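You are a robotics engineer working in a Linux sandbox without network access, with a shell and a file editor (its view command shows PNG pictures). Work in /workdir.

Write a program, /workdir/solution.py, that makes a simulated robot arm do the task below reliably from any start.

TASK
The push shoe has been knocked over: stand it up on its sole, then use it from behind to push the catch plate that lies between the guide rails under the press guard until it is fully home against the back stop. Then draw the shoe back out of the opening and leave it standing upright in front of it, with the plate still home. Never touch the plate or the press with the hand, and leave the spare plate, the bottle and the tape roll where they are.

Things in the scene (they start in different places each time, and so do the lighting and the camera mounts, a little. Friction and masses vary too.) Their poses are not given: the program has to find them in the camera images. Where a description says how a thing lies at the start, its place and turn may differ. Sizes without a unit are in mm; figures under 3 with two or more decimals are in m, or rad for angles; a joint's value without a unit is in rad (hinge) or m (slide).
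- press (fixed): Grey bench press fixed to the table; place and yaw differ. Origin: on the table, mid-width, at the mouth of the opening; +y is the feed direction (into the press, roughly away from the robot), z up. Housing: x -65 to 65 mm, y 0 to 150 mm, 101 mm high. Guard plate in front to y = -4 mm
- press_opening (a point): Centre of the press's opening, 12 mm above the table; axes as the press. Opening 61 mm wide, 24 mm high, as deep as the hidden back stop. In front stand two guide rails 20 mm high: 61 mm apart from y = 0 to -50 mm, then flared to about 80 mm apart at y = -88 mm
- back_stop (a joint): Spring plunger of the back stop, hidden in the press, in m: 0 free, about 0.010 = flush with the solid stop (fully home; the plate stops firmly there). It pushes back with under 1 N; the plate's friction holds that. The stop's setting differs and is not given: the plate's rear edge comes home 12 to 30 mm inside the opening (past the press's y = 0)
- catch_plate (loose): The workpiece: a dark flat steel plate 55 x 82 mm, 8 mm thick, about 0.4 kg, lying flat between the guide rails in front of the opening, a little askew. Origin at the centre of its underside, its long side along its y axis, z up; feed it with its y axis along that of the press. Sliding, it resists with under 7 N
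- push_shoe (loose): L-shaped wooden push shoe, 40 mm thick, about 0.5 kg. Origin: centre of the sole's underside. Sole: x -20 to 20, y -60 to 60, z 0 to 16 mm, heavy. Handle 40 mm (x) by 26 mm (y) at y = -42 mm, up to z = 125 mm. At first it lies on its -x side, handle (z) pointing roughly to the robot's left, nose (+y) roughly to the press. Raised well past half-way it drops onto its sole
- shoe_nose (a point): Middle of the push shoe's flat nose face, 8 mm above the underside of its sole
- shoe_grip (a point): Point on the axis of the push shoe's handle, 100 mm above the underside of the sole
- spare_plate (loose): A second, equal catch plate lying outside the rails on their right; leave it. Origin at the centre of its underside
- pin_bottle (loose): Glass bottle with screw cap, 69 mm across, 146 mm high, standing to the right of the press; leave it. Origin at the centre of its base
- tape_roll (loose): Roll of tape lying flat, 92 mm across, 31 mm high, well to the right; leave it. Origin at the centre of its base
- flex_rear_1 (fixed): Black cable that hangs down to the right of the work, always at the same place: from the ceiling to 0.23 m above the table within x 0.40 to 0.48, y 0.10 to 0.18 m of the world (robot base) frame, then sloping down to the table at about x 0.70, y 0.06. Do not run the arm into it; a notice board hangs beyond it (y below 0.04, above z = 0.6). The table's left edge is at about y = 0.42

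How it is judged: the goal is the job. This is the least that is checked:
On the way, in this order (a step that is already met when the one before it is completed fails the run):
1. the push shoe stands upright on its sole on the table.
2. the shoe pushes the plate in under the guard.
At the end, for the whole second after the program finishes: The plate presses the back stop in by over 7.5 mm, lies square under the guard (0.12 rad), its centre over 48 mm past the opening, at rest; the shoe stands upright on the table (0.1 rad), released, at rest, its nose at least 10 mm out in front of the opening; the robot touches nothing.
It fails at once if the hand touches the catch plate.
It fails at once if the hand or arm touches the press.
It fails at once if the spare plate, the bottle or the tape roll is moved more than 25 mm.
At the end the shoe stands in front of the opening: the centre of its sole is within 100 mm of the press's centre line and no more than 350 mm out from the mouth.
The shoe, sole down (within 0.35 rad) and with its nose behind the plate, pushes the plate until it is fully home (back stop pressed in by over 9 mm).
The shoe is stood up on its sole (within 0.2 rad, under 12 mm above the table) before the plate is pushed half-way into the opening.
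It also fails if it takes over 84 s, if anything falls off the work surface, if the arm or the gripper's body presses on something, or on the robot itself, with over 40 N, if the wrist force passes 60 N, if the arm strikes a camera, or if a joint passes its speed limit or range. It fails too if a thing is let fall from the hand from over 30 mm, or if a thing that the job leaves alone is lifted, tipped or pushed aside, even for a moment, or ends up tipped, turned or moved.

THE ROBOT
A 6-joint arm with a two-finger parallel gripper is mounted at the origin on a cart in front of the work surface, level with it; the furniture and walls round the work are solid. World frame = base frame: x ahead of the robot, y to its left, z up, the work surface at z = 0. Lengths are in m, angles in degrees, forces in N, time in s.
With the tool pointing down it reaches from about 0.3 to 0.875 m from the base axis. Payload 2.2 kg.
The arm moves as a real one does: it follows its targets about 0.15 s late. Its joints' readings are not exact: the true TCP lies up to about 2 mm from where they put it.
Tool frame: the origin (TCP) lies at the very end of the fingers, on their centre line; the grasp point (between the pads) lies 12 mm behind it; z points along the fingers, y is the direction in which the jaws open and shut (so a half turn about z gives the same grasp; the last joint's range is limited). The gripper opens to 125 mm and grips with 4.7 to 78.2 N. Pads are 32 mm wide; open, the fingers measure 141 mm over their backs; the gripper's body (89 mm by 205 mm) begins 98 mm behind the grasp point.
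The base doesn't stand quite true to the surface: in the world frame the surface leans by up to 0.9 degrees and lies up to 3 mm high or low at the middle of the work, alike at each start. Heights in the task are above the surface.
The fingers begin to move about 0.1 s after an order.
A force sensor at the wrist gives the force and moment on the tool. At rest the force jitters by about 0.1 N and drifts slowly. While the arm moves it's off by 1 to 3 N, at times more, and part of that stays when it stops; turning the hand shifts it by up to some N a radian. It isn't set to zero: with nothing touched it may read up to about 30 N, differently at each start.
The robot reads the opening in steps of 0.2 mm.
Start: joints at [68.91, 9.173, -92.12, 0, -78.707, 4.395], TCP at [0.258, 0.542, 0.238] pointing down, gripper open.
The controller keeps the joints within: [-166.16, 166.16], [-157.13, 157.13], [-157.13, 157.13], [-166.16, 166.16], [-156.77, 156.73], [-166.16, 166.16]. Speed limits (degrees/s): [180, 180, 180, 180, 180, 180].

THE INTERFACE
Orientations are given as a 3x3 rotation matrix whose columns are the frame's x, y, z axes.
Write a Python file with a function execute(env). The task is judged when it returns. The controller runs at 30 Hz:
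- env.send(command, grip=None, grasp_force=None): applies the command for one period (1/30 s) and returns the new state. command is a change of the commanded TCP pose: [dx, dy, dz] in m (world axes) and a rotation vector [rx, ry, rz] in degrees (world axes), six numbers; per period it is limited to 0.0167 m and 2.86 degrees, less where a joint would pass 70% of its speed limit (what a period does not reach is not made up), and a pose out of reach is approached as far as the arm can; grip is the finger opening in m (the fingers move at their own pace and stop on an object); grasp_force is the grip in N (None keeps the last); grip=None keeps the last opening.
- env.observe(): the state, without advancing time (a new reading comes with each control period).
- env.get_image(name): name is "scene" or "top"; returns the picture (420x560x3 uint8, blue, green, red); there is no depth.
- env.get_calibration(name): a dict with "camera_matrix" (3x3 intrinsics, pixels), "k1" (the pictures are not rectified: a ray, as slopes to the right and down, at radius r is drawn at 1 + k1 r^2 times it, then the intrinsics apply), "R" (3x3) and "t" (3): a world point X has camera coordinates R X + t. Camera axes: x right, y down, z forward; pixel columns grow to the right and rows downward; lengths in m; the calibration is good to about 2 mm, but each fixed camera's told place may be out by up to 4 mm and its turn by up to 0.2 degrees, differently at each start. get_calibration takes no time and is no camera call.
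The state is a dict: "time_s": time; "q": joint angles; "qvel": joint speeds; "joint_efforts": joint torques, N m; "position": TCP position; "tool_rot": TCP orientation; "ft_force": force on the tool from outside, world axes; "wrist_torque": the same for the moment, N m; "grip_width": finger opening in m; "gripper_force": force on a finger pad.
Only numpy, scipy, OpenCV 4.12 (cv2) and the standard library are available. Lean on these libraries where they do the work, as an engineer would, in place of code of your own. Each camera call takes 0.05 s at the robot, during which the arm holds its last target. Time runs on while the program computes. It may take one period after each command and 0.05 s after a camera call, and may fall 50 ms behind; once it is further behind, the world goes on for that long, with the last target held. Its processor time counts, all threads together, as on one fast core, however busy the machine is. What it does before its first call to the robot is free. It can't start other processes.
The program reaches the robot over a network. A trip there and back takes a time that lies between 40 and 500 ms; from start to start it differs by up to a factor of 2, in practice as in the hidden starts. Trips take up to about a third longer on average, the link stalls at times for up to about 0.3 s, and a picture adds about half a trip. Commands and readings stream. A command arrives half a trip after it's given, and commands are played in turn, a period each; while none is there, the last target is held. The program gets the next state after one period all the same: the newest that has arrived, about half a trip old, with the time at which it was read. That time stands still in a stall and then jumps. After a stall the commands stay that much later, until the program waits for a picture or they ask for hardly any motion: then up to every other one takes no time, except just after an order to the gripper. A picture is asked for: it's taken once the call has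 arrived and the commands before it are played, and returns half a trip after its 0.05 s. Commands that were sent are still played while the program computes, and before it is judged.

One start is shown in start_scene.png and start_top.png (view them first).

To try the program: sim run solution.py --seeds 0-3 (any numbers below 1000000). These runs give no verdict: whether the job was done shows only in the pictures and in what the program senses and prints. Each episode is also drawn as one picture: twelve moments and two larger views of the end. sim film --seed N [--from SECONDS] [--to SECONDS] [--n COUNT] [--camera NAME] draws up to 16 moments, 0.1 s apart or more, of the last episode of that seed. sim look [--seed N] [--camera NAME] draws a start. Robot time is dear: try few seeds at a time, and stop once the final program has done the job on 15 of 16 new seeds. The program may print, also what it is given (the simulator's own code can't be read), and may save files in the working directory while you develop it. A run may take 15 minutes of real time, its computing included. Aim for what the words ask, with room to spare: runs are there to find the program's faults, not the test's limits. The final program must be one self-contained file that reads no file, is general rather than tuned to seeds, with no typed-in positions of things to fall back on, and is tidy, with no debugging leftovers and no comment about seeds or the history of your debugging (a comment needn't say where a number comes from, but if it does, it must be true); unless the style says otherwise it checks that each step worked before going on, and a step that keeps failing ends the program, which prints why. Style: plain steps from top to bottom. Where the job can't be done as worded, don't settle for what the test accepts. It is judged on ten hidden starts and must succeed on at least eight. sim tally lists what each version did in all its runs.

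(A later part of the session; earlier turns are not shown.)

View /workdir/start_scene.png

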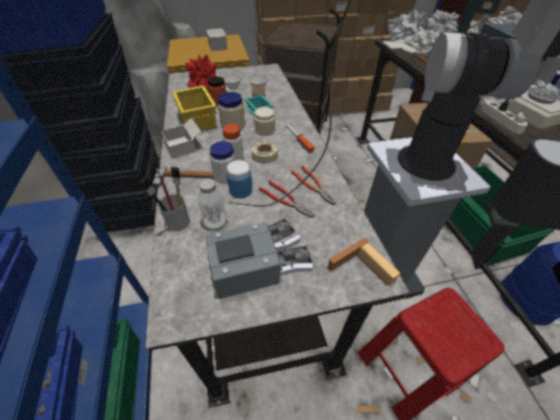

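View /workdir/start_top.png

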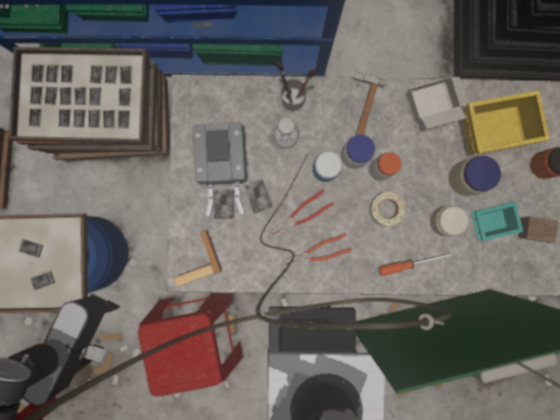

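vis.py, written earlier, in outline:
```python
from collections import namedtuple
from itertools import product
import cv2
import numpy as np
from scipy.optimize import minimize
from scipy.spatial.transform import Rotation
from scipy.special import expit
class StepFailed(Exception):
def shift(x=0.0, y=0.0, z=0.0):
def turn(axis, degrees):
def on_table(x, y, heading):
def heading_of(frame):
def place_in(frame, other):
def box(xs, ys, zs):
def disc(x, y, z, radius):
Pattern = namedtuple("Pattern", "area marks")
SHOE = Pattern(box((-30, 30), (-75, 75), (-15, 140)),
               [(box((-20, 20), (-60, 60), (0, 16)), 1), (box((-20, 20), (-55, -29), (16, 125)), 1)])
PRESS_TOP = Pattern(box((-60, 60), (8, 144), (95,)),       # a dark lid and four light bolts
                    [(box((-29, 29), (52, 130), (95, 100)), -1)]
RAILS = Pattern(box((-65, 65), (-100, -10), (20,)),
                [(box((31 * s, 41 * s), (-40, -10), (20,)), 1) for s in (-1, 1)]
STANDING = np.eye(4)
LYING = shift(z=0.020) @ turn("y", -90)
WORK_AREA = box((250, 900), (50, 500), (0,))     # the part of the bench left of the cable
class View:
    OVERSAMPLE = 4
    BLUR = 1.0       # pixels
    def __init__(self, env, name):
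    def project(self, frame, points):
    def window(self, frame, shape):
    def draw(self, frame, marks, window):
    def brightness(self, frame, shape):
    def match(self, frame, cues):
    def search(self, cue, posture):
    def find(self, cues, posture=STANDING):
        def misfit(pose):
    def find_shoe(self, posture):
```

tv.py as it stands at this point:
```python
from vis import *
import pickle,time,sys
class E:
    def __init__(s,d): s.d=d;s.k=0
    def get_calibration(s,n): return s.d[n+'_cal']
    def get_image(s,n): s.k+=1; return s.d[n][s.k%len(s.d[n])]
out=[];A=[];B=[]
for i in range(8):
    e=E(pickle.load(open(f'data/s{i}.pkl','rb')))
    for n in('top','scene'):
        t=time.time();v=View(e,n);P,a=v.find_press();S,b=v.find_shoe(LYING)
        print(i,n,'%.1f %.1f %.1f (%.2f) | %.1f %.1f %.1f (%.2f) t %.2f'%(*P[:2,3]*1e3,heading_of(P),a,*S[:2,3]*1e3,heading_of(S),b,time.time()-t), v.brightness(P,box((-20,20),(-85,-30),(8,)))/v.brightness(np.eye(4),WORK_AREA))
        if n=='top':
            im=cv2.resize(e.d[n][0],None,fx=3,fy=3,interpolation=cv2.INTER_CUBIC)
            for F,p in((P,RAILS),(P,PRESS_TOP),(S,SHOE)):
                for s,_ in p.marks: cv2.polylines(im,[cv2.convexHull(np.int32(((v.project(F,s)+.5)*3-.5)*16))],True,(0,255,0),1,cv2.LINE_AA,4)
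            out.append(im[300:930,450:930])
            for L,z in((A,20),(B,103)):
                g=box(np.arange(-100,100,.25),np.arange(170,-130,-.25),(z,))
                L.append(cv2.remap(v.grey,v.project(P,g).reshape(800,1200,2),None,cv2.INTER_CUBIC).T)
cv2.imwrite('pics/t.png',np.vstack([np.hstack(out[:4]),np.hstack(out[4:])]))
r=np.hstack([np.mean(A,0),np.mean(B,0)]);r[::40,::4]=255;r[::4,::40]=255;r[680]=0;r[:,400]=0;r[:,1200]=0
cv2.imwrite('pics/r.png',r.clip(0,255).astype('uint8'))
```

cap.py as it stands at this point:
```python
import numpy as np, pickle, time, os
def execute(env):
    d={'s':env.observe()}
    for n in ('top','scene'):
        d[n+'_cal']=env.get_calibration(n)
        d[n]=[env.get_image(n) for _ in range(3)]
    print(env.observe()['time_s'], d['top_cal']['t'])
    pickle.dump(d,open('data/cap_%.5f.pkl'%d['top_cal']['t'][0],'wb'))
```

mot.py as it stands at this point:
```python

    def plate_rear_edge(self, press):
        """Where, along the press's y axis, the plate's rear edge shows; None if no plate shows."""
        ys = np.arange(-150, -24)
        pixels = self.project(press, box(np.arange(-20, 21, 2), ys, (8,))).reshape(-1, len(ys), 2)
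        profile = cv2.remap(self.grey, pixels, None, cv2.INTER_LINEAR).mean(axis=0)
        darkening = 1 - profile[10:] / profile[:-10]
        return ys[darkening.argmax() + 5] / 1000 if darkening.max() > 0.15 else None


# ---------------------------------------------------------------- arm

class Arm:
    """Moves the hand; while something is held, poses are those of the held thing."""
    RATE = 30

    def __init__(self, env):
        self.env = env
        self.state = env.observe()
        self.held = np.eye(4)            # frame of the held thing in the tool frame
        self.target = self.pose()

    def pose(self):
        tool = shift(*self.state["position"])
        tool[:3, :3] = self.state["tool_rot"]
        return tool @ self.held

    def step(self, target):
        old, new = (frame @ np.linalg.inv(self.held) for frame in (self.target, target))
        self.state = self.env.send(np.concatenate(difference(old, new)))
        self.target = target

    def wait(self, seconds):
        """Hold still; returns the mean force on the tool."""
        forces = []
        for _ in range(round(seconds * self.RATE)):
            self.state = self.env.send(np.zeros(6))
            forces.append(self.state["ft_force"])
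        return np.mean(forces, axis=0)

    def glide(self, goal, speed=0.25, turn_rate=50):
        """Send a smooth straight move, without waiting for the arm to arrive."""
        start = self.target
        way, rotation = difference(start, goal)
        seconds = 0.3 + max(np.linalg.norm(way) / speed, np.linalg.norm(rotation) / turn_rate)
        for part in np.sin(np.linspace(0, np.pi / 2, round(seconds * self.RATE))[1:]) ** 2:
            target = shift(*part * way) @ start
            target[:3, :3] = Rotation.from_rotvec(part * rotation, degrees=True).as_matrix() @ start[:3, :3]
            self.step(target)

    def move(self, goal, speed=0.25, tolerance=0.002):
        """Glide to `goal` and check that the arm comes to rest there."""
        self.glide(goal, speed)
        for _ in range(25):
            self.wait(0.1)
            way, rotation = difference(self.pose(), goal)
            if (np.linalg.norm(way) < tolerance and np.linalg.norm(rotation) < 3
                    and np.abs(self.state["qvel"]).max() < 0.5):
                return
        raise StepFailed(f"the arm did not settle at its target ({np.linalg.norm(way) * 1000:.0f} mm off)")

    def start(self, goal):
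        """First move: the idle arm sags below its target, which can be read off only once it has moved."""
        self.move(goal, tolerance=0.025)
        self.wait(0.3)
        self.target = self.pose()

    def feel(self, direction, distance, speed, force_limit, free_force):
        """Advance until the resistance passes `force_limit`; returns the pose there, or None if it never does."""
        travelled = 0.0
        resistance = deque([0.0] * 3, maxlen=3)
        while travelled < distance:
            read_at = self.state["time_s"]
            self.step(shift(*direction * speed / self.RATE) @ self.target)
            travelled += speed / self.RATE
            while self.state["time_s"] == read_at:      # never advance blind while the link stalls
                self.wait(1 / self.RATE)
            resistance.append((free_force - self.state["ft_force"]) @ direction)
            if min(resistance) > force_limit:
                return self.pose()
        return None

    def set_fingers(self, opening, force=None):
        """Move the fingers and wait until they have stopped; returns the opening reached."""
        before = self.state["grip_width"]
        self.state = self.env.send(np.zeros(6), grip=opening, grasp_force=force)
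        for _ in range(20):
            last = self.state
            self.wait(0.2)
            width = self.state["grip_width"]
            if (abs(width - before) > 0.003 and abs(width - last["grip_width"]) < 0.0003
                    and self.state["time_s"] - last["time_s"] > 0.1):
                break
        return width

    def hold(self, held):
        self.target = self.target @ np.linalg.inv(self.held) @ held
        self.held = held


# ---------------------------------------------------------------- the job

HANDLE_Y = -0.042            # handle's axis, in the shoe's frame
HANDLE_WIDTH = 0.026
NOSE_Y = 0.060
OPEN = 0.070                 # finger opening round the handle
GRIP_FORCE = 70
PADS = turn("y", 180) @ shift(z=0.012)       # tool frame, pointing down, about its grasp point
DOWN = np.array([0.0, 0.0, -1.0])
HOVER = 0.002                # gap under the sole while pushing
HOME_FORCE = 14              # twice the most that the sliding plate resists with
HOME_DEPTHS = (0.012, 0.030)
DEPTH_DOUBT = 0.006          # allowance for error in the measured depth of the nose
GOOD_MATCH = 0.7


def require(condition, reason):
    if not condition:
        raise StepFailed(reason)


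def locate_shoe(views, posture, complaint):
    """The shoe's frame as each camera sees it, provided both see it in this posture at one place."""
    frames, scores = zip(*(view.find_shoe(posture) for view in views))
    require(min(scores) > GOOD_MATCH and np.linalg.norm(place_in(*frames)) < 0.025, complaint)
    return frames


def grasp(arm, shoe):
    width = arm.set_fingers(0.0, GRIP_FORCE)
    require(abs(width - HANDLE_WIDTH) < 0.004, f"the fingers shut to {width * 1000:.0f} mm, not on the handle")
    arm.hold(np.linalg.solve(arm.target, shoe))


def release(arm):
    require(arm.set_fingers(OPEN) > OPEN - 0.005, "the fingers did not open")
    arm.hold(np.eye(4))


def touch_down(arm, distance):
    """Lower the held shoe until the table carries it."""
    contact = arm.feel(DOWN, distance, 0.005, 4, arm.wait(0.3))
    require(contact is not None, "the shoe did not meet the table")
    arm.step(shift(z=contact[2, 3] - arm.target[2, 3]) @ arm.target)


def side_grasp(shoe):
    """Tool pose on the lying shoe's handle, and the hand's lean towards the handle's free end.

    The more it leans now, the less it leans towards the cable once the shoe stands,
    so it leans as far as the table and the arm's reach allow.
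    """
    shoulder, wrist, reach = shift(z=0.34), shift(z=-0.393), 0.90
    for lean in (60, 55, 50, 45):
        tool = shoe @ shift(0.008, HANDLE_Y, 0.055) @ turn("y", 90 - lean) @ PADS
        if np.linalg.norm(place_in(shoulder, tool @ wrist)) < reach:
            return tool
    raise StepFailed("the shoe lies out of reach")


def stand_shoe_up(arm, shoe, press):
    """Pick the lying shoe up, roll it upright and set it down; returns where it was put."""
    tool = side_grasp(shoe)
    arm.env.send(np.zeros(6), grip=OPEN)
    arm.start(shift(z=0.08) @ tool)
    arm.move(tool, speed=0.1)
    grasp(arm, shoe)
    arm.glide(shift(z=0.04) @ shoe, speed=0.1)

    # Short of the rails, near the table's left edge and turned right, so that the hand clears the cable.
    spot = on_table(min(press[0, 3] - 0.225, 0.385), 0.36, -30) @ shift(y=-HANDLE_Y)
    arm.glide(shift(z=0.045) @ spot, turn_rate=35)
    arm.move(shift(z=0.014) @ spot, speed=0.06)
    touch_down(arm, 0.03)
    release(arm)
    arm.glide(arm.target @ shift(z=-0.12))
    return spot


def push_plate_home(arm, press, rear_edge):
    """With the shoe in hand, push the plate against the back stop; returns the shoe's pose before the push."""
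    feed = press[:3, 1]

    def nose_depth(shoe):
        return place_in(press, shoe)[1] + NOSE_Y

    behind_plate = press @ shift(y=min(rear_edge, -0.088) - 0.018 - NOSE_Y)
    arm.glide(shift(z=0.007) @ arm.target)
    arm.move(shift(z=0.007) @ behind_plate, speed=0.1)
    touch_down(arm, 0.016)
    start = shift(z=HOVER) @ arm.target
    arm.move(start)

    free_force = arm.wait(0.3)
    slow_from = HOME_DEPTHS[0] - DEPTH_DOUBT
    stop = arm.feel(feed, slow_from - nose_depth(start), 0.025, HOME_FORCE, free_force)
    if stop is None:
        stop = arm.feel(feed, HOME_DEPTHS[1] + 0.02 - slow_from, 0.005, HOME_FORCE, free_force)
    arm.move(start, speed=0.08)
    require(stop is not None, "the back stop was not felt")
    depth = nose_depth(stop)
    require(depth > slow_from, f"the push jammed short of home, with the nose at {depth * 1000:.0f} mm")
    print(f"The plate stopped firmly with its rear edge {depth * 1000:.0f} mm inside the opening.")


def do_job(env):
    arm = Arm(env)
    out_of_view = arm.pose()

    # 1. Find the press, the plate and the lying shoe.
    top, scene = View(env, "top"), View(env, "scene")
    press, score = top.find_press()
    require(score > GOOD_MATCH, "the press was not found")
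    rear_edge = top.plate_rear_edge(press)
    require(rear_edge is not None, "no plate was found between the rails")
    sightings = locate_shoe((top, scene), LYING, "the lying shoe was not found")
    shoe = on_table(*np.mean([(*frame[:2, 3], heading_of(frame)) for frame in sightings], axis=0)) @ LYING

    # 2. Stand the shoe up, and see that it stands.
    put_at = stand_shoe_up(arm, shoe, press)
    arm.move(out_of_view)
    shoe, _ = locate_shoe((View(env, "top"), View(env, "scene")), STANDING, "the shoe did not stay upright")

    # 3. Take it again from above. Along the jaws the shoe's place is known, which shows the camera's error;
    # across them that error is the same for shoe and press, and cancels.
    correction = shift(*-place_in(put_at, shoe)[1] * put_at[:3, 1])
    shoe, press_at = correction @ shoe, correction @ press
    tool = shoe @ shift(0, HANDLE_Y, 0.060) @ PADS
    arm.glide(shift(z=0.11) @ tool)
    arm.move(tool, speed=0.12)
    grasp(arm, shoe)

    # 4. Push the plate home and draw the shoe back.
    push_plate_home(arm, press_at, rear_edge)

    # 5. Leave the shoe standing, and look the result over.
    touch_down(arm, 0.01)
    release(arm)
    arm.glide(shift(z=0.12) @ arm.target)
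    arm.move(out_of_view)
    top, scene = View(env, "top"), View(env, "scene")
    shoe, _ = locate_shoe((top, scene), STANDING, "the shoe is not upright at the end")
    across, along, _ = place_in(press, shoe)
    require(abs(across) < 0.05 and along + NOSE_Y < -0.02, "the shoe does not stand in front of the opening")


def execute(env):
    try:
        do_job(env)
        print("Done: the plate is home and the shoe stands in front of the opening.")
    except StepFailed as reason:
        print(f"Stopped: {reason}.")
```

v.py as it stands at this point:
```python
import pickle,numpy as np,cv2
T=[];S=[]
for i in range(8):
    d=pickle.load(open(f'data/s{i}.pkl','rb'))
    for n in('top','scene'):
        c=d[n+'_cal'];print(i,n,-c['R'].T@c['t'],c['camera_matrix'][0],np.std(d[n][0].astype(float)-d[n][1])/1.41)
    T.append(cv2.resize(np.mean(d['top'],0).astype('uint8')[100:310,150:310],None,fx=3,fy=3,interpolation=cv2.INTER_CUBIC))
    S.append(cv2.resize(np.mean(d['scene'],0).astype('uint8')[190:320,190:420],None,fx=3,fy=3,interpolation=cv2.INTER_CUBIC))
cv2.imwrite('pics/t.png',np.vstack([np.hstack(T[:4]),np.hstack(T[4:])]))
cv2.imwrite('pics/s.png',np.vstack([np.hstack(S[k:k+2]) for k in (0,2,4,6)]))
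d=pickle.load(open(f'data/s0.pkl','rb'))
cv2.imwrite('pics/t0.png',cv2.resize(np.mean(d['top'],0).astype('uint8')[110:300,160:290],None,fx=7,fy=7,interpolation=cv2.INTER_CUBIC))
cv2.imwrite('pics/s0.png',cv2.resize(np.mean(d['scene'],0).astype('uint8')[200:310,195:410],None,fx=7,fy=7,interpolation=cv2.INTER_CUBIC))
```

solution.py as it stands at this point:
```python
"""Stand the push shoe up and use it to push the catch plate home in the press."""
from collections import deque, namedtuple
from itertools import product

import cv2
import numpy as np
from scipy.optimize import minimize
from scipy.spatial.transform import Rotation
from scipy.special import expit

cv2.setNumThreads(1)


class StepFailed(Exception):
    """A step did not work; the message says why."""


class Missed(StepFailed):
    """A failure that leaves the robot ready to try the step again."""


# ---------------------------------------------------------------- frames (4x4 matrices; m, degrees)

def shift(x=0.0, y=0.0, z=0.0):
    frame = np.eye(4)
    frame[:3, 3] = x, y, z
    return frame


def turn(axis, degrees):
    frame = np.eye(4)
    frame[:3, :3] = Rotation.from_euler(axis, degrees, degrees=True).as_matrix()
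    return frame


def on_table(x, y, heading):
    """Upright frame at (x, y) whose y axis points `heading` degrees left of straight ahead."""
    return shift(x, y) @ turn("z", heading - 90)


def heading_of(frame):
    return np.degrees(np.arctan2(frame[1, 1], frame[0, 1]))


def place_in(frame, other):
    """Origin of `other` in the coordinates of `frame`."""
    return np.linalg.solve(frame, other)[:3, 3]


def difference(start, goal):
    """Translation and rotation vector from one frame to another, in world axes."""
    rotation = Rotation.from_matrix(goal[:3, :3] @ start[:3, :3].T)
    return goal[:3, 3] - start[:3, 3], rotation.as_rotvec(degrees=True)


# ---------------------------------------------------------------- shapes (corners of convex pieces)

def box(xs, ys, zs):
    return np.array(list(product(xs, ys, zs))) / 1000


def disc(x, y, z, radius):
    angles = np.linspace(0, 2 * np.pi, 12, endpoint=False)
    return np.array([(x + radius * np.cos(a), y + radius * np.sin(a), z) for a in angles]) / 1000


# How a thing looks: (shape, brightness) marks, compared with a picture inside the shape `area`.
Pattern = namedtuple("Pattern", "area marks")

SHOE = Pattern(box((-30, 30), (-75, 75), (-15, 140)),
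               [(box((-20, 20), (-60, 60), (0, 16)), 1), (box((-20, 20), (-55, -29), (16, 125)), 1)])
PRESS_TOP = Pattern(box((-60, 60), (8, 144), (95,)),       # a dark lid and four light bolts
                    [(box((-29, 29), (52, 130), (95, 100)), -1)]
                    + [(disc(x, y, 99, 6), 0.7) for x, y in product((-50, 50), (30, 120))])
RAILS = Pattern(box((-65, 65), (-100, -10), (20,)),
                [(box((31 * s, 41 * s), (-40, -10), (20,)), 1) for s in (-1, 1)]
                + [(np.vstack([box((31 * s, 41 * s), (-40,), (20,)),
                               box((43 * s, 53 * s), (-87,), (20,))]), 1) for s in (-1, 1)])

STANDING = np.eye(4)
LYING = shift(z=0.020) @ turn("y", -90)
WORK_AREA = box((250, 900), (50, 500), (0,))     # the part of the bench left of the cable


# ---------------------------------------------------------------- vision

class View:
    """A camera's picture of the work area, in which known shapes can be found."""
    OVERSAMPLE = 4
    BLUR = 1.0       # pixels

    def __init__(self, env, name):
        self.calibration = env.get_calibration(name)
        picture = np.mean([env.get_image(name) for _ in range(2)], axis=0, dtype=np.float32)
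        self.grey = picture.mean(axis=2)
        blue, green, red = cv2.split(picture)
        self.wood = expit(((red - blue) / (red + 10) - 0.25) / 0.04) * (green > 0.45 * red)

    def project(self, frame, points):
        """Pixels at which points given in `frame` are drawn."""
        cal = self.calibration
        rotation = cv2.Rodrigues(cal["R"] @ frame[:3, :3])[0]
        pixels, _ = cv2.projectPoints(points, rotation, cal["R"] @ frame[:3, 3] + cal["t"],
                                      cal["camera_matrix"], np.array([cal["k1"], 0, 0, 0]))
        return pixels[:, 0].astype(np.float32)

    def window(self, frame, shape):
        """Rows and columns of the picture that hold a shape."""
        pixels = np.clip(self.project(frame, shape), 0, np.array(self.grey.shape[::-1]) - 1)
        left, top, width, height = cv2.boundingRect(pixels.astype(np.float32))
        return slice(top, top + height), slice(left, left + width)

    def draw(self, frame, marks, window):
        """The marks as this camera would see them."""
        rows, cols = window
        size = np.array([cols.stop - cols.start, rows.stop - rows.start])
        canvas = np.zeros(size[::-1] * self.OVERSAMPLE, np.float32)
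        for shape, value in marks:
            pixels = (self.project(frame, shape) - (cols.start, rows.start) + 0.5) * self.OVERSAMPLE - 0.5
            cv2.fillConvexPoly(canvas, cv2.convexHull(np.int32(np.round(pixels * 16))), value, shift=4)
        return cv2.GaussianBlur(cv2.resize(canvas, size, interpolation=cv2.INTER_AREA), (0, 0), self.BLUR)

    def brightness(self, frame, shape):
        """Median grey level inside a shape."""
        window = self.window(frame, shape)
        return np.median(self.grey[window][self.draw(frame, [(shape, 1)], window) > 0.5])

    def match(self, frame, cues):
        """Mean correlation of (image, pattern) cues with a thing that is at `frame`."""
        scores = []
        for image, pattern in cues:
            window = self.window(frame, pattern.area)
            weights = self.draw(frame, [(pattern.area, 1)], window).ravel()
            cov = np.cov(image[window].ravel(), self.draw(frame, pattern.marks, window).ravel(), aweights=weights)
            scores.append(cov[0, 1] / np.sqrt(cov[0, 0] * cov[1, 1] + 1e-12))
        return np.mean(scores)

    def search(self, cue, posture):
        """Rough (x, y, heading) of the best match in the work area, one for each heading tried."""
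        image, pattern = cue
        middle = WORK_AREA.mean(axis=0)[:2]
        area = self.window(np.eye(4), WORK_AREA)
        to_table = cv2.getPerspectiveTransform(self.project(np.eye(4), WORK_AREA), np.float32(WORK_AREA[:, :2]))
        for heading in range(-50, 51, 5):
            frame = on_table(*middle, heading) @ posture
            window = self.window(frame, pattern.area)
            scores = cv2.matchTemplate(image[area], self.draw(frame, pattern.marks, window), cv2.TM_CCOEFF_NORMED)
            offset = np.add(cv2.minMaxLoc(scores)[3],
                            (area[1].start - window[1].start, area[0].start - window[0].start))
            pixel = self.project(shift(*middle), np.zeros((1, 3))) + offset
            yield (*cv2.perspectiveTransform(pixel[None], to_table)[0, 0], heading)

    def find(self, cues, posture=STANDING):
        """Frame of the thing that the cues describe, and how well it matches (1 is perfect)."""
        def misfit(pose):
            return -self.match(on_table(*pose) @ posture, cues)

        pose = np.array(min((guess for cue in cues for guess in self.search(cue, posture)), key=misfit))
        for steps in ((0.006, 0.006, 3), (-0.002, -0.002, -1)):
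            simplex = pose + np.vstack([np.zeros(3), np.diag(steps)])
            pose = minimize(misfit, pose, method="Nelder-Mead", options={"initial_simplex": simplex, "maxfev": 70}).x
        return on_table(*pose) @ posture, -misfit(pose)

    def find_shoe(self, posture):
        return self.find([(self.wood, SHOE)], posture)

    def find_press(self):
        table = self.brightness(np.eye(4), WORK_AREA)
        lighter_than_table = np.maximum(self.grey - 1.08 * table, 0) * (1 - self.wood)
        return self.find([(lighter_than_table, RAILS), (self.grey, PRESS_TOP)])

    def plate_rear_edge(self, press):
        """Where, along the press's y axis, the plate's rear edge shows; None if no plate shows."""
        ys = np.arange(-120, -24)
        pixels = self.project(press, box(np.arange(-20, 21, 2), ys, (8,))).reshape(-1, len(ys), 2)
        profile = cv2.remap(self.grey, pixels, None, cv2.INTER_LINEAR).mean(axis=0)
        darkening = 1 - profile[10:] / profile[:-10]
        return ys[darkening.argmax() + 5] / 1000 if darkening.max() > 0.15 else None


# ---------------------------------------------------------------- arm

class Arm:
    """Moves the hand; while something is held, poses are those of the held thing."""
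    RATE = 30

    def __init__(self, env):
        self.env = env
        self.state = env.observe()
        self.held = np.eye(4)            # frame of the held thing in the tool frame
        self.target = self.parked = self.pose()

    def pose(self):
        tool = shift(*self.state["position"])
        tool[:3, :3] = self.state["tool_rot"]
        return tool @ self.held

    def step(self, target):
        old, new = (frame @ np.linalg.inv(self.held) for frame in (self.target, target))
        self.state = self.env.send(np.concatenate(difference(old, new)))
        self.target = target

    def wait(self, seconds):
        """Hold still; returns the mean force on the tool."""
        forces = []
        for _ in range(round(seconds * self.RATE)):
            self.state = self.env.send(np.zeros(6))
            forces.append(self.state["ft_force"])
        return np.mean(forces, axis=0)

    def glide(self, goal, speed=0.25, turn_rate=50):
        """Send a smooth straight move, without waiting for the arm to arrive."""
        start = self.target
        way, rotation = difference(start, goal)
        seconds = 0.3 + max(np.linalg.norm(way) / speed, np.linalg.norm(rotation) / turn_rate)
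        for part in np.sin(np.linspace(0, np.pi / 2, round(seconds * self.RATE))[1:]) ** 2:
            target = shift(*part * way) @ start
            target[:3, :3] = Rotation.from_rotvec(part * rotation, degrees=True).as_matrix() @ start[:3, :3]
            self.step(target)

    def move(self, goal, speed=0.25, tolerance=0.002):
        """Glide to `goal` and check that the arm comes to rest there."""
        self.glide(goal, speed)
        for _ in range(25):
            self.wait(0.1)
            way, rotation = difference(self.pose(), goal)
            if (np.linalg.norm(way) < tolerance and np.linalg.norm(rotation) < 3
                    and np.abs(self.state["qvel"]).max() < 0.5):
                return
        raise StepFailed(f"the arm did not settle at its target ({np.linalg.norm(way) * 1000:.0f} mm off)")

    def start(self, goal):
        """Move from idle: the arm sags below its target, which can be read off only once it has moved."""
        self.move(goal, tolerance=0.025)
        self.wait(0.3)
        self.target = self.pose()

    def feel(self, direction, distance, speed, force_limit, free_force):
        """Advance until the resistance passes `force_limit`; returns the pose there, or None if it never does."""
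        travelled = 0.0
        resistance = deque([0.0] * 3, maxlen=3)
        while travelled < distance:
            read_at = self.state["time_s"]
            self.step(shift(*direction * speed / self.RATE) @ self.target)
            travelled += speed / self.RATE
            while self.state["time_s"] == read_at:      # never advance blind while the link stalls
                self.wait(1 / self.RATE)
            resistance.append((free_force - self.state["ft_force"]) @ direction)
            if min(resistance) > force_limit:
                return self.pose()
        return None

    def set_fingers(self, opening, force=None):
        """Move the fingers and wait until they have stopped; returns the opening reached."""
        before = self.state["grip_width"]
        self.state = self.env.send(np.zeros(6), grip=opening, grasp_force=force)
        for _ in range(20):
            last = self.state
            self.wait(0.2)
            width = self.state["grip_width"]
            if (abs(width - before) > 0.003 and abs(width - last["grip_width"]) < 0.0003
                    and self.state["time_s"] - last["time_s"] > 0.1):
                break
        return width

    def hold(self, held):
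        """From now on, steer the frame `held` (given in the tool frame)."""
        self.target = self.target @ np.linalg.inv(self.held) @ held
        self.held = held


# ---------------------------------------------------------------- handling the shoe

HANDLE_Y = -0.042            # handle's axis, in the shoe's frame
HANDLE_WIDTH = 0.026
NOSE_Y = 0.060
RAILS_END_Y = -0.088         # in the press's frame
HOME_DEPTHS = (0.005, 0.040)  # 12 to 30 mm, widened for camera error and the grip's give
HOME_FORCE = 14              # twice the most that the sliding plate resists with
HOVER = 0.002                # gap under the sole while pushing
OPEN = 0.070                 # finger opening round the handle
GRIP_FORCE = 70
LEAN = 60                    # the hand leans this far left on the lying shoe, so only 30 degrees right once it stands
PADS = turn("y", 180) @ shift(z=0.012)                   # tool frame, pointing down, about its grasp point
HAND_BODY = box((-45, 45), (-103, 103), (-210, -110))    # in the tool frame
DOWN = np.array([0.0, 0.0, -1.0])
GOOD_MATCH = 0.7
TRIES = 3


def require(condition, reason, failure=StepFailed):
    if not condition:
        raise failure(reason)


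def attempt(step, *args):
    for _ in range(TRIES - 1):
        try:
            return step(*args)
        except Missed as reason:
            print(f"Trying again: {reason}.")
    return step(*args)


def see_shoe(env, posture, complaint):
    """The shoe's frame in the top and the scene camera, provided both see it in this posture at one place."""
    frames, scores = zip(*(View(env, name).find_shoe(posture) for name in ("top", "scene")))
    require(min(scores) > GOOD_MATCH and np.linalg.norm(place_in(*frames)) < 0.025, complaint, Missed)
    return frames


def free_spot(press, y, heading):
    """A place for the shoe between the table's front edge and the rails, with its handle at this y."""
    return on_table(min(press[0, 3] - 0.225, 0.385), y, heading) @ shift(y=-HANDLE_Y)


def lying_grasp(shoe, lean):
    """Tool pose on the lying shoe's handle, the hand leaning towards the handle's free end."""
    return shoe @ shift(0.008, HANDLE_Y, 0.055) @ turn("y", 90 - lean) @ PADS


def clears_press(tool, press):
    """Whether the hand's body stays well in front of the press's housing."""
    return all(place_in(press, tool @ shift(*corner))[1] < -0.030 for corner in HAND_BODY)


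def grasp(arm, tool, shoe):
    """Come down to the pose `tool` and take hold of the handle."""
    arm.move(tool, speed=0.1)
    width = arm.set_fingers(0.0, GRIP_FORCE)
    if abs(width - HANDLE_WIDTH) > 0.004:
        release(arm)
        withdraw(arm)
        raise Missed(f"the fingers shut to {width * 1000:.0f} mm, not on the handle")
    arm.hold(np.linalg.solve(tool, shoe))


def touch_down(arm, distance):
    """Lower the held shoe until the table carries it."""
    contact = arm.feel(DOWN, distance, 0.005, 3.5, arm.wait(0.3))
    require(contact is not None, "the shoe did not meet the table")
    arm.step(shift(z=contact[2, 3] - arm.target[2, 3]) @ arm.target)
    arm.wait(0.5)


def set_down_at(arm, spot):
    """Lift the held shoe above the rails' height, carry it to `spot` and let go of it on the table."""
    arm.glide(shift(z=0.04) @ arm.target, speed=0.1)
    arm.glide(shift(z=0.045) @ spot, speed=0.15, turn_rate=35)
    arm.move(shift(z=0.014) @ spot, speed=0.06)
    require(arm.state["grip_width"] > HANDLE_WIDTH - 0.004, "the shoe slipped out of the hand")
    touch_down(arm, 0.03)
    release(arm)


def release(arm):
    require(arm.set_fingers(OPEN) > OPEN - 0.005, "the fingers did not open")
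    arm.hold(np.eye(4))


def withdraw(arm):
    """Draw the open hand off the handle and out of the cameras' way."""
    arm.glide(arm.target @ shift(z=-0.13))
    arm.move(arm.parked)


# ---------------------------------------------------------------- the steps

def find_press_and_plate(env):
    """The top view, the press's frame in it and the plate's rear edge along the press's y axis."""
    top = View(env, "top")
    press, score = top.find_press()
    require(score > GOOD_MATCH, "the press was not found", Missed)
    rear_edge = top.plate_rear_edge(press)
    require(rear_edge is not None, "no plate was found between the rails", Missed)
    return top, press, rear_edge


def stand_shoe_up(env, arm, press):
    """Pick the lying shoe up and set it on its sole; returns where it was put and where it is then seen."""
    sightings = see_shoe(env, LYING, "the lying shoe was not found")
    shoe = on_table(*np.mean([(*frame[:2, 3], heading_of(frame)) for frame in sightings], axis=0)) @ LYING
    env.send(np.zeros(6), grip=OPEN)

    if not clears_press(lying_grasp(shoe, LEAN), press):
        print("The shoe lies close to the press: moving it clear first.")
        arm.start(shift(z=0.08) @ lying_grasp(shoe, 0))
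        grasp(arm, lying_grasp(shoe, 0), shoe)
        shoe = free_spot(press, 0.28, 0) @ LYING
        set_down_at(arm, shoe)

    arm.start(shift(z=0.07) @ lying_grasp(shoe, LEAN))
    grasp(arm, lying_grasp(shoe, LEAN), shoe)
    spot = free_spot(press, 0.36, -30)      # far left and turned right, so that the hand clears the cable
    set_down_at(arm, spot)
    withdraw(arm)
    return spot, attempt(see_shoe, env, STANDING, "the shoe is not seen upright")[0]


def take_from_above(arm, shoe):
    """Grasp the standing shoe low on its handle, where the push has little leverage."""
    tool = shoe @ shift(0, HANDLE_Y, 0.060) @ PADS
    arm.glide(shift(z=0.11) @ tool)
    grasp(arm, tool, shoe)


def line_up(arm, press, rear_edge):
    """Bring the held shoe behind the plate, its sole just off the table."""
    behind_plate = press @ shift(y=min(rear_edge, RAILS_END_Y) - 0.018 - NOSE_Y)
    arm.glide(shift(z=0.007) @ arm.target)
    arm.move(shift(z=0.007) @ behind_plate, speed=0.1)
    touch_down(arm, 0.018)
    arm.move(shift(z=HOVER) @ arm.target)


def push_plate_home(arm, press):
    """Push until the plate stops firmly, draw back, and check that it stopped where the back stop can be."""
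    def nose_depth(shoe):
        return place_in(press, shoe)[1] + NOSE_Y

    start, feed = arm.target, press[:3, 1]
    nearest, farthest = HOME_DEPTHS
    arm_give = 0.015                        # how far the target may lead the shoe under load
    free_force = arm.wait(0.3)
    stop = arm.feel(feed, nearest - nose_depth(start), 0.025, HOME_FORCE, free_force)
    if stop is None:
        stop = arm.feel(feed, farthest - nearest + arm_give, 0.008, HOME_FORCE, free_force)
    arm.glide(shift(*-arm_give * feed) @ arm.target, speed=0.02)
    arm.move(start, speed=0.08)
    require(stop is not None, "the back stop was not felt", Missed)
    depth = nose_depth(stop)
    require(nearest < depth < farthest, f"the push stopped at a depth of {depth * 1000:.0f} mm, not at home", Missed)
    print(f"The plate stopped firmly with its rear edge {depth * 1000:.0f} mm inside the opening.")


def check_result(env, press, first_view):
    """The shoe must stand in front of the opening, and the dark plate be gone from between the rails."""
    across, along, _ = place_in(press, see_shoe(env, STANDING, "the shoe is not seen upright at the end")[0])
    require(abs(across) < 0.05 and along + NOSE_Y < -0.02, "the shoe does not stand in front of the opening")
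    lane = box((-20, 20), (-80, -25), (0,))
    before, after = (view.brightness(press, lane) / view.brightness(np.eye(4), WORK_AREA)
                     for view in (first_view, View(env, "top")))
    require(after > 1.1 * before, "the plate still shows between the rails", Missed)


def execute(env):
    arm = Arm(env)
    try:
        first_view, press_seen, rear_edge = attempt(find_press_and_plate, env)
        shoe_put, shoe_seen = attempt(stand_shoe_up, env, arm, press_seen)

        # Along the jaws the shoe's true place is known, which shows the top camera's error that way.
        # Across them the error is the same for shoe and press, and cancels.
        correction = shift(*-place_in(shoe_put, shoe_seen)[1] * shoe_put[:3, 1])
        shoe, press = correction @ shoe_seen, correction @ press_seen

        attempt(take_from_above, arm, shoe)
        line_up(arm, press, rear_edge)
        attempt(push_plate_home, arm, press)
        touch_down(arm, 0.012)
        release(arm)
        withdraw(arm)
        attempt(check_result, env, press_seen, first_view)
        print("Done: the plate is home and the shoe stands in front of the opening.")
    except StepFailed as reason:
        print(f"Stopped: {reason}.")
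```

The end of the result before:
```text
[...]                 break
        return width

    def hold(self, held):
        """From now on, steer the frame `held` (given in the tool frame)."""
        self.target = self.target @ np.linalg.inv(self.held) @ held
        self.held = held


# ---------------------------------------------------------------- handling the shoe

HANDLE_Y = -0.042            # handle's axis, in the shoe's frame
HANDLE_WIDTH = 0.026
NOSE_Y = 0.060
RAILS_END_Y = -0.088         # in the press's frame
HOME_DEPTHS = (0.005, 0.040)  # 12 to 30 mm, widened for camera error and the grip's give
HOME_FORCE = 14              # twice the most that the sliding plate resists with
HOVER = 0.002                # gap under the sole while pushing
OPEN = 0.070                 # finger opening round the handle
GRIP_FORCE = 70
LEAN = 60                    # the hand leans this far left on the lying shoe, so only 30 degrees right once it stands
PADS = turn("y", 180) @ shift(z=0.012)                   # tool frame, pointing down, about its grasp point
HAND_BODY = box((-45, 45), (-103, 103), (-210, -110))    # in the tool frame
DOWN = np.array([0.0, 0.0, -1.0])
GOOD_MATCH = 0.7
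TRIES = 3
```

```bash
cd /workdir; python3 - <<'E'
s=open('solution.py').read()
s=s.replace("arm.glide(arm.target @ shift(z=-0.13))","arm.glide(shift(z=0.12) @ arm.target)").replace("Draw the open hand off the handle and out","Lift the open hand off the handle and take it out")
s=s.replace("        blue, green, red = cv2.split(picture)\n","""        bench = np.median(picture[self.window(np.eye(4), WORK_AREA)], axis=(0, 1))
        blue, green, red = cv2.split(picture * bench.mean() / bench)      # white-balanced on the grey bench
""")
s=s.replace("shapes (corners of convex pieces)","shapes (corner points; given in mm, kept in m)")
s=s.replace("HOME_DEPTHS = (0.005, 0.040)  #","HOME_DEPTHS = (0.005, 0.04)  #")
open('solution.py','w').write(s)
E
sed -i 's/from vis/from solution/' tv.py; python3 tv.py; sim run solution.py --seeds 100-105
```

```text
0 top 596.3 298.4 -2.3 (0.93) | 393.8 240.7 -17.5 (0.95) t 0.25 0.70235294
0 scene 588.6 298.7 -1.0 (0.95) | 383.1 237.8 -18.4 (0.93) t 0.27 0.66266507
1 top 632.0 307.3 11.0 (0.91) | 463.1 208.3 -17.3 (0.95) t 0.25 0.69766015
1 scene 637.1 306.6 12.3 (0.88) | 468.3 204.7 -18.1 (0.94) t 0.28 0.64375716
2 top 620.9 296.7 -1.3 (0.90) | 413.1 291.5 4.3 (0.94) t 0.25 0.6811512
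2 scene 616.5 303.7 -0.4 (0.96) | 408.5 293.6 4.4 (0.95) t 0.28 0.6368821
3 top 611.4 288.1 5.9 (0.92) | 435.6 319.0 23.3 (0.93) t 0.24 0.77976876
3 scene 613.4 292.6 7.2 (0.90) | 436.0 318.7 23.1 (0.93) t 0.29 0.6376639
4 top 596.5 293.1 5.5 (0.89) | 412.1 277.4 12.9 (0.91) t 0.25 0.716143
4 scene 599.8 291.0 7.3 (0.92) | 410.2 269.0 13.2 (0.93) t 0.29 0.65157896
5 top 584.4 317.3 6.5 (0.88) | 443.3 210.3 -7.6 (0.88) t 0.25 0.736612
5 scene 433.2 344.0 -49.2 (0.41) | 443.4 206.2 -8.6 (0.93) t 0.28 1.0852329
6 top 625.2 295.6 3.1 (0.87) | 416.9 245.0 -11.9 (0.88) t 0.25 0.7560096
6 scene 627.5 297.1 4.1 (0.92) | 416.2 242.3 -12.7 (0.91) t 0.29 0.666318
7 top 628.7 325.2 1.0 (0.91) | 487.9 202.9 -21.4 (0.95) t 0.26 0.68852454
7 scene 625.6 327.4 2.3 (0.92) | 482.6 203.5 -22.5 (0.93) t 0.29 0.6498439
seed 100: ran (52.77 s, 0.38 s of it while the program computed)
  peaks (forces smoothed over 0.04 s; joint_speed as a share of its limit): {'wrist_N': 21.61, 'joint_speed': 0.32}
  printed:
    The plate stopped firmly with its rear edge 31 mm inside the opening.
    Done: the plate is home and the shoe stands in front of the opening.
seed 101: ran (51.31 s, 0.39 s of it while the program computed)
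  peaks (forces smoothed over 0.04 s; joint_speed as a share of its limit): {'wrist_N': 20.18, 'joint_speed': 0.38}
  printed:
    The plate stopped firmly with its rear edge 32 mm inside the opening.
    Done: the plate is home and the shoe stands in front of the opening.
seed 102: ran (48.75 s, 0.4 s of it while the program computed)
  peaks (forces smoothed over 0.04 s; joint_speed as a share of its limit): {'wrist_N': 20.2, 'joint_speed': 0.36}
  printed:
    The plate stopped firmly with its rear edge 22 mm inside the opening.
    Done: the plate is home and the shoe stands in front of the opening.
seed 103: ran (47.06 s, 0.4 s of it while the program computed)
  peaks (forces smoothed over 0.04 s; joint_speed as a share of its limit): {'wrist_N': 21.57, 'joint_speed': 0.38}
  printed:
    The plate stopped firmly with its rear edge 13 mm inside the opening.
    Done: the plate is home and the shoe stands in front of the opening.
seed 104: ran (49.41 s, 0.33 s of it while the program computed)
  peaks (forces smoothed over 0.04 s; joint_speed as a share of its limit): {'wrist_N': 20.36, 'joint_speed': 0.32}
  printed:
    The plate stopped firmly with its rear edge 21 mm inside the opening.
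    Done: the plate is home and the shoe stands in front of the opening.
seed 105: ran (47.67 s, 0.26 s of it while the program computed)
  peaks (forces smoothed over 0.04 s; joint_speed as a share of its limit): {'wrist_N': 21.17, 'joint_speed': 0.34}
  printed:
    The plate stopped firmly with its rear edge 15 mm inside the opening.
    Done: the plate is home and the shoe stands in front of the opening.
seed 100 drawn, picture: /workdir/pics/film_20_100.png
seed 101 drawn, picture: /workdir/pics/film_20_101.png
seed 102 drawn, picture: /workdir/pics/film_20_102.png
seed 103 drawn, picture: /workdir/pics/film_20_103.png
seed 104 drawn, picture: /workdir/pics/film_20_104.png
seed 105 drawn, picture: /workdir/pics/film_20_105.png
6 run
```

```bash
cd /workdir; python3 - <<'E'
s=open('solution.py').read()
s=s.replace("(red + 10) - 0.25) / 0.04)","(red + 10) - 0.19) / 0.04)")
s=s.replace("        for heading in range(-50, 51, 5):\n","""        # A faint checkerboard keeps featureless patches from scoring well once normalised.
        patch = np.float32(image[area] + 0.3 * image[area].std() * (np.indices(image[area].shape).sum(axis=0) % 2))
        for heading in range(-50, 51, 5):
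""").replace("cv2.matchTemplate(image[area],","cv2.matchTemplate(patch,")
open('solution.py','w').write(s)
E
python3 tv.py; cat > tv2.py <<'E'
exec(open('tv.py').read().split('out=[]')[0])
import glob
rng=np.random.default_rng(0);R=[]
for i in range(8):
    d=pickle.load(open(f'data/s{i}.pkl','rb'));v=View(E(d),'top');P0=v.find_press()[0];S0=v.find_shoe(LYING)[0]
    for k in range(5):
        g=rng.uniform(.55,1.3)*rng.uniform(.9,1.1,3);e=dict(d);e['top']=[np.clip(x*g+rng.normal(0,2,x.shape),0,255).astype('uint8') for x in d['top']]
        v=View(E(e),'top');P,a=v.find_press();S,b=v.find_shoe(LYING)
        R.append([a,b,np.linalg.norm(place_in(P,P0)),np.linalg.norm(place_in(S,S0)),v.plate_rear_edge(P)])
    print('lying taken for standing',[round(View(E(d),n).find_shoe(STANDING)[1],2) for n in('top','scene')])
print(np.min(R,0),np.max(R,0))
for f in glob.glob('data/run*'):
    d=pickle.load(open(f,'rb'))
    for n in('top','scene'):
        v=View(E({n:[i for m,i in d['im'] if m==n][-2:],n+'_cal':d['cal'][n]}),n);S,b=v.find_shoe(STANDING);print(f,n,S[:2,3].round(4),round(b,2))
E
python3 tv2.py
```

```text
0 top 596.3 298.4 -2.3 (0.93) | 393.5 241.2 -17.8 (0.97) t 0.28 0.70235294
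0 scene 588.7 298.6 -1.0 (0.95) | 383.5 238.1 -18.1 (0.96) t 0.29 0.654862
1 top 632.0 307.3 11.0 (0.91) | 462.6 208.6 -17.5 (0.98) t 0.26 0.69766015
1 scene 637.1 306.6 12.3 (0.88) | 468.5 205.0 -17.8 (0.96) t 0.30 0.64375716
2 top 620.9 296.7 -1.3 (0.90) | 413.1 291.8 4.4 (0.97) t 0.26 0.6811512
2 scene 616.5 303.7 -0.4 (0.96) | 408.6 294.2 4.2 (0.97) t 0.30 0.6368821
3 top 611.4 288.1 5.9 (0.92) | 435.2 318.6 22.7 (0.96) t 0.28 0.77976876
3 scene 613.4 292.6 7.2 (0.90) | 435.8 318.6 23.1 (0.96) t 0.31 0.6376639
4 top 596.5 293.1 5.5 (0.89) | 412.0 277.8 12.6 (0.96) t 0.26 0.716143
4 scene 599.8 291.0 7.3 (0.92) | 411.6 270.0 13.6 (0.96) t 0.28 0.65157896
5 top 584.4 317.3 6.5 (0.88) | 442.7 210.2 -7.7 (0.96) t 0.25 0.736612
5 scene 587.9 316.9 8.3 (0.88) | 442.9 205.6 -8.4 (0.96) t 0.28 0.6828543
6 top 625.2 295.6 3.1 (0.87) | 416.9 245.0 -11.9 (0.96) t 0.25 0.7560096
6 scene 627.2 296.9 4.0 (0.92) | 416.2 242.4 -12.5 (0.95) t 0.28 0.66579497
7 top 628.9 325.2 1.0 (0.91) | 486.8 203.3 -22.1 (0.97) t 0.26 0.68852454
7 scene 625.2 327.5 2.2 (0.92) | 482.6 204.2 -22.7 (0.96) t 0.29 0.65140474
lying taken for standing [np.float64(0.59), np.float64(0.64)]
lying taken for standing [np.float64(0.61), np.float64(0.6)]
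lying taken for standing [np.float64(0.65), np.float64(0.57)]
lying taken for standing [np.float64(0.67), np.float64(0.65)]
lying taken for standing [np.float64(0.64), np.float64(0.55)]
lying taken for standing [np.float64(0.62), np.float64(0.58)]
lying taken for standing [np.float64(0.62), np.float64(0.63)]
lying taken for standing [np.float64(0.61), np.float64(0.56)]
[ 8.65943813e-01  9.45696601e-01  0.00000000e+00  7.06032478e-06
 -9.50000000e-02] [ 9.35027783e-01  9.76464111e-01  5.15710427e-04  7.48241304e-04
 -8.90000000e-02]
data/run_12923.pkl top [0.4665 0.2756] 0.98
data/run_12923.pkl scene [0.4724 0.2713] 0.95
data/run_13670.pkl top [0.4266 0.3067] 0.97
data/run_13670.pkl scene [0.4161 0.3034] 0.96
data/run_13369.pkl top [0.4175 0.3003] 0.94
data/run_13369.pkl scene [0.4168 0.2953] 0.95
data/run_11143.pkl top [0.4612 0.3238] 0.97
data/run_11143.pkl scene [0.4574 0.323 ] 0.94
data/run_13425.pkl top [0.441  0.2731] 0.96
data/run_13425.pkl scene [0.4409 0.274 ] 0.94
```

```bash
cd /workdir; sed -i 's/^GOOD_MATCH = 0.7/GOOD_MATCH = 0.75/' solution.py; sim run solution.py --seeds 200-207
```

```text
seed 200: ran (49.96 s, 0.45 s of it while the program computed)
  peaks (forces smoothed over 0.04 s; joint_speed as a share of its limit): {'wrist_N': 17.21, 'joint_speed': 0.35}
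  printed:
    The plate stopped firmly with its rear edge 27 mm inside the opening.
    Done: the plate is home and the shoe stands in front of the opening.
seed 201: ran (46.99 s, 0.4 s of it while the program computed)
  peaks (forces smoothed over 0.04 s; joint_speed as a share of its limit): {'wrist_N': 20.27, 'joint_speed': 0.37}
  printed:
    The plate stopped firmly with its rear edge 24 mm inside the opening.
    Done: the plate is home and the shoe stands in front of the opening.
seed 202: ran (47.34 s, 0.47 s of it while the program computed)
  peaks (forces smoothed over 0.04 s; joint_speed as a share of its limit): {'wrist_N': 20.49, 'joint_speed': 0.37}
  printed:
    The plate stopped firmly with its rear edge 22 mm inside the opening.
    Done: the plate is home and the shoe stands in front of the opening.
seed 203: ran (48.1 s, 0.4 s of it while the program computed)
  peaks (forces smoothed over 0.04 s; joint_speed as a share of its limit): {'wrist_N': 20.4, 'joint_speed': 0.34}
  printed:
    The plate stopped firmly with its rear edge 26 mm inside the opening.
    Done: the plate is home and the shoe stands in front of the opening.
seed 204: stopped at 32.77 s: the arm or the gripper's body pressed on something with over 40 N (gripper body/arm wrist3 on flex_rear_1_c1) (32.77 s, 0.33 s of it while the program computed)
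  peaks (forces smoothed over 0.04 s; joint_speed as a share of its limit): {'wrist_N': 42.08, 'joint_speed': 0.32}
seed 205: ran (50.76 s, 0.39 s of it while the program computed)
  peaks (forces smoothed over 0.04 s; joint_speed as a share of its limit): {'wrist_N': 22.45, 'joint_speed': 0.37}
  printed:
    The plate stopped firmly with its rear edge 28 mm inside the opening.
    Done: the plate is home and the shoe stands in front of the opening.
seed 206: ran (48.09 s, 0.35 s of it while the program computed)
  peaks (forces smoothed over 0.04 s; joint_speed as a share of its limit): {'wrist_N': 20.88, 'joint_speed': 0.34}
  printed:
    The plate stopped firmly with its rear edge 19 mm inside the opening.
    Done: the plate is home and the shoe stands in front of the opening.
seed 207: ran (47.82 s, 0.33 s of it while the program computed)
  peaks (forces smoothed over 0.04 s; joint_speed as a share of its limit): {'wrist_N': 21.3, 'joint_speed': 0.36}
  printed:
    The plate stopped firmly with its rear edge 25 mm inside the opening.
    Done: the plate is home and the shoe stands in front of the opening.
seed 200 drawn, picture: /workdir/pics/film_28_200.png
seed 201 drawn, picture: /workdir/pics/film_28_201.png
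seed 202 drawn, picture: /workdir/pics/film_28_202.png
seed 203 drawn, picture: /workdir/pics/film_28_203.png
seed 204 drawn, picture: /workdir/pics/film_28_204.png
seed 205 drawn, picture: /workdir/pics/film_28_205.png
seed 206 drawn, picture: /workdir/pics/film_28_206.png
seed 207 drawn, picture: /workdir/pics/film_28_207.png
8 run
```

View /workdir/pics/film_28_204.png

```bash
cd /workdir; sim run cap.py --seeds 204; mv data/cap_*.pkl data/s204.pkl; python3 - <<'E'
exec(open('tv.py').read().split('out=[]')[0])
d=pickle.load(open('data/s204.pkl','rb'))
for n in('top','scene'):
    v=View(E(d),n);P=v.find_press()[0];S=v.find_shoe(LYING)[0];print(P[:2,3],heading_of(P),S[:2,3],heading_of(S))
E
sim film --seed 204 --from 31.5 --to 32.7 --n 2 --camera top
```

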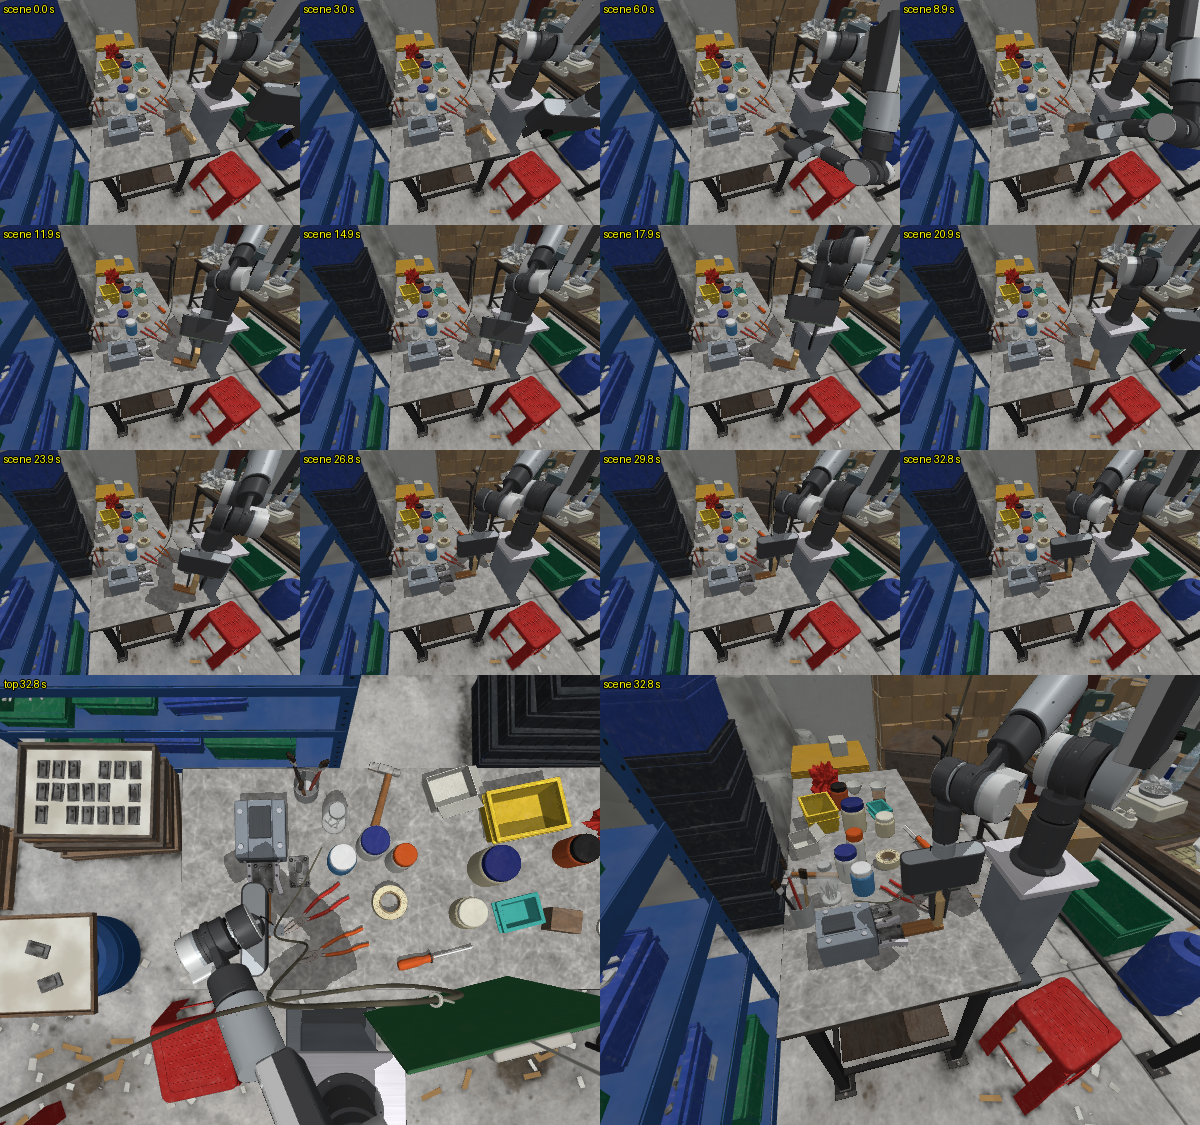

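```text
seed 204: ran (3.13 s)
  peaks (forces smoothed over 0.04 s; joint_speed as a share of its limit): {'wrist_N': 0.78, 'joint_speed': 0.0}
  printed:
    1.7417 [0.11931628 0.55959122 1.33109522]
1 run
[0.66061032 0.21623237] 1.0130337650918706 [0.45409739 0.2608516 ] 12.543610507793545
[0.6571058  0.22358603] 2.342025574529195 [0.45167928 0.26396869] 13.229875205182205
picture: /workdir/pics/part_1_204.png
```

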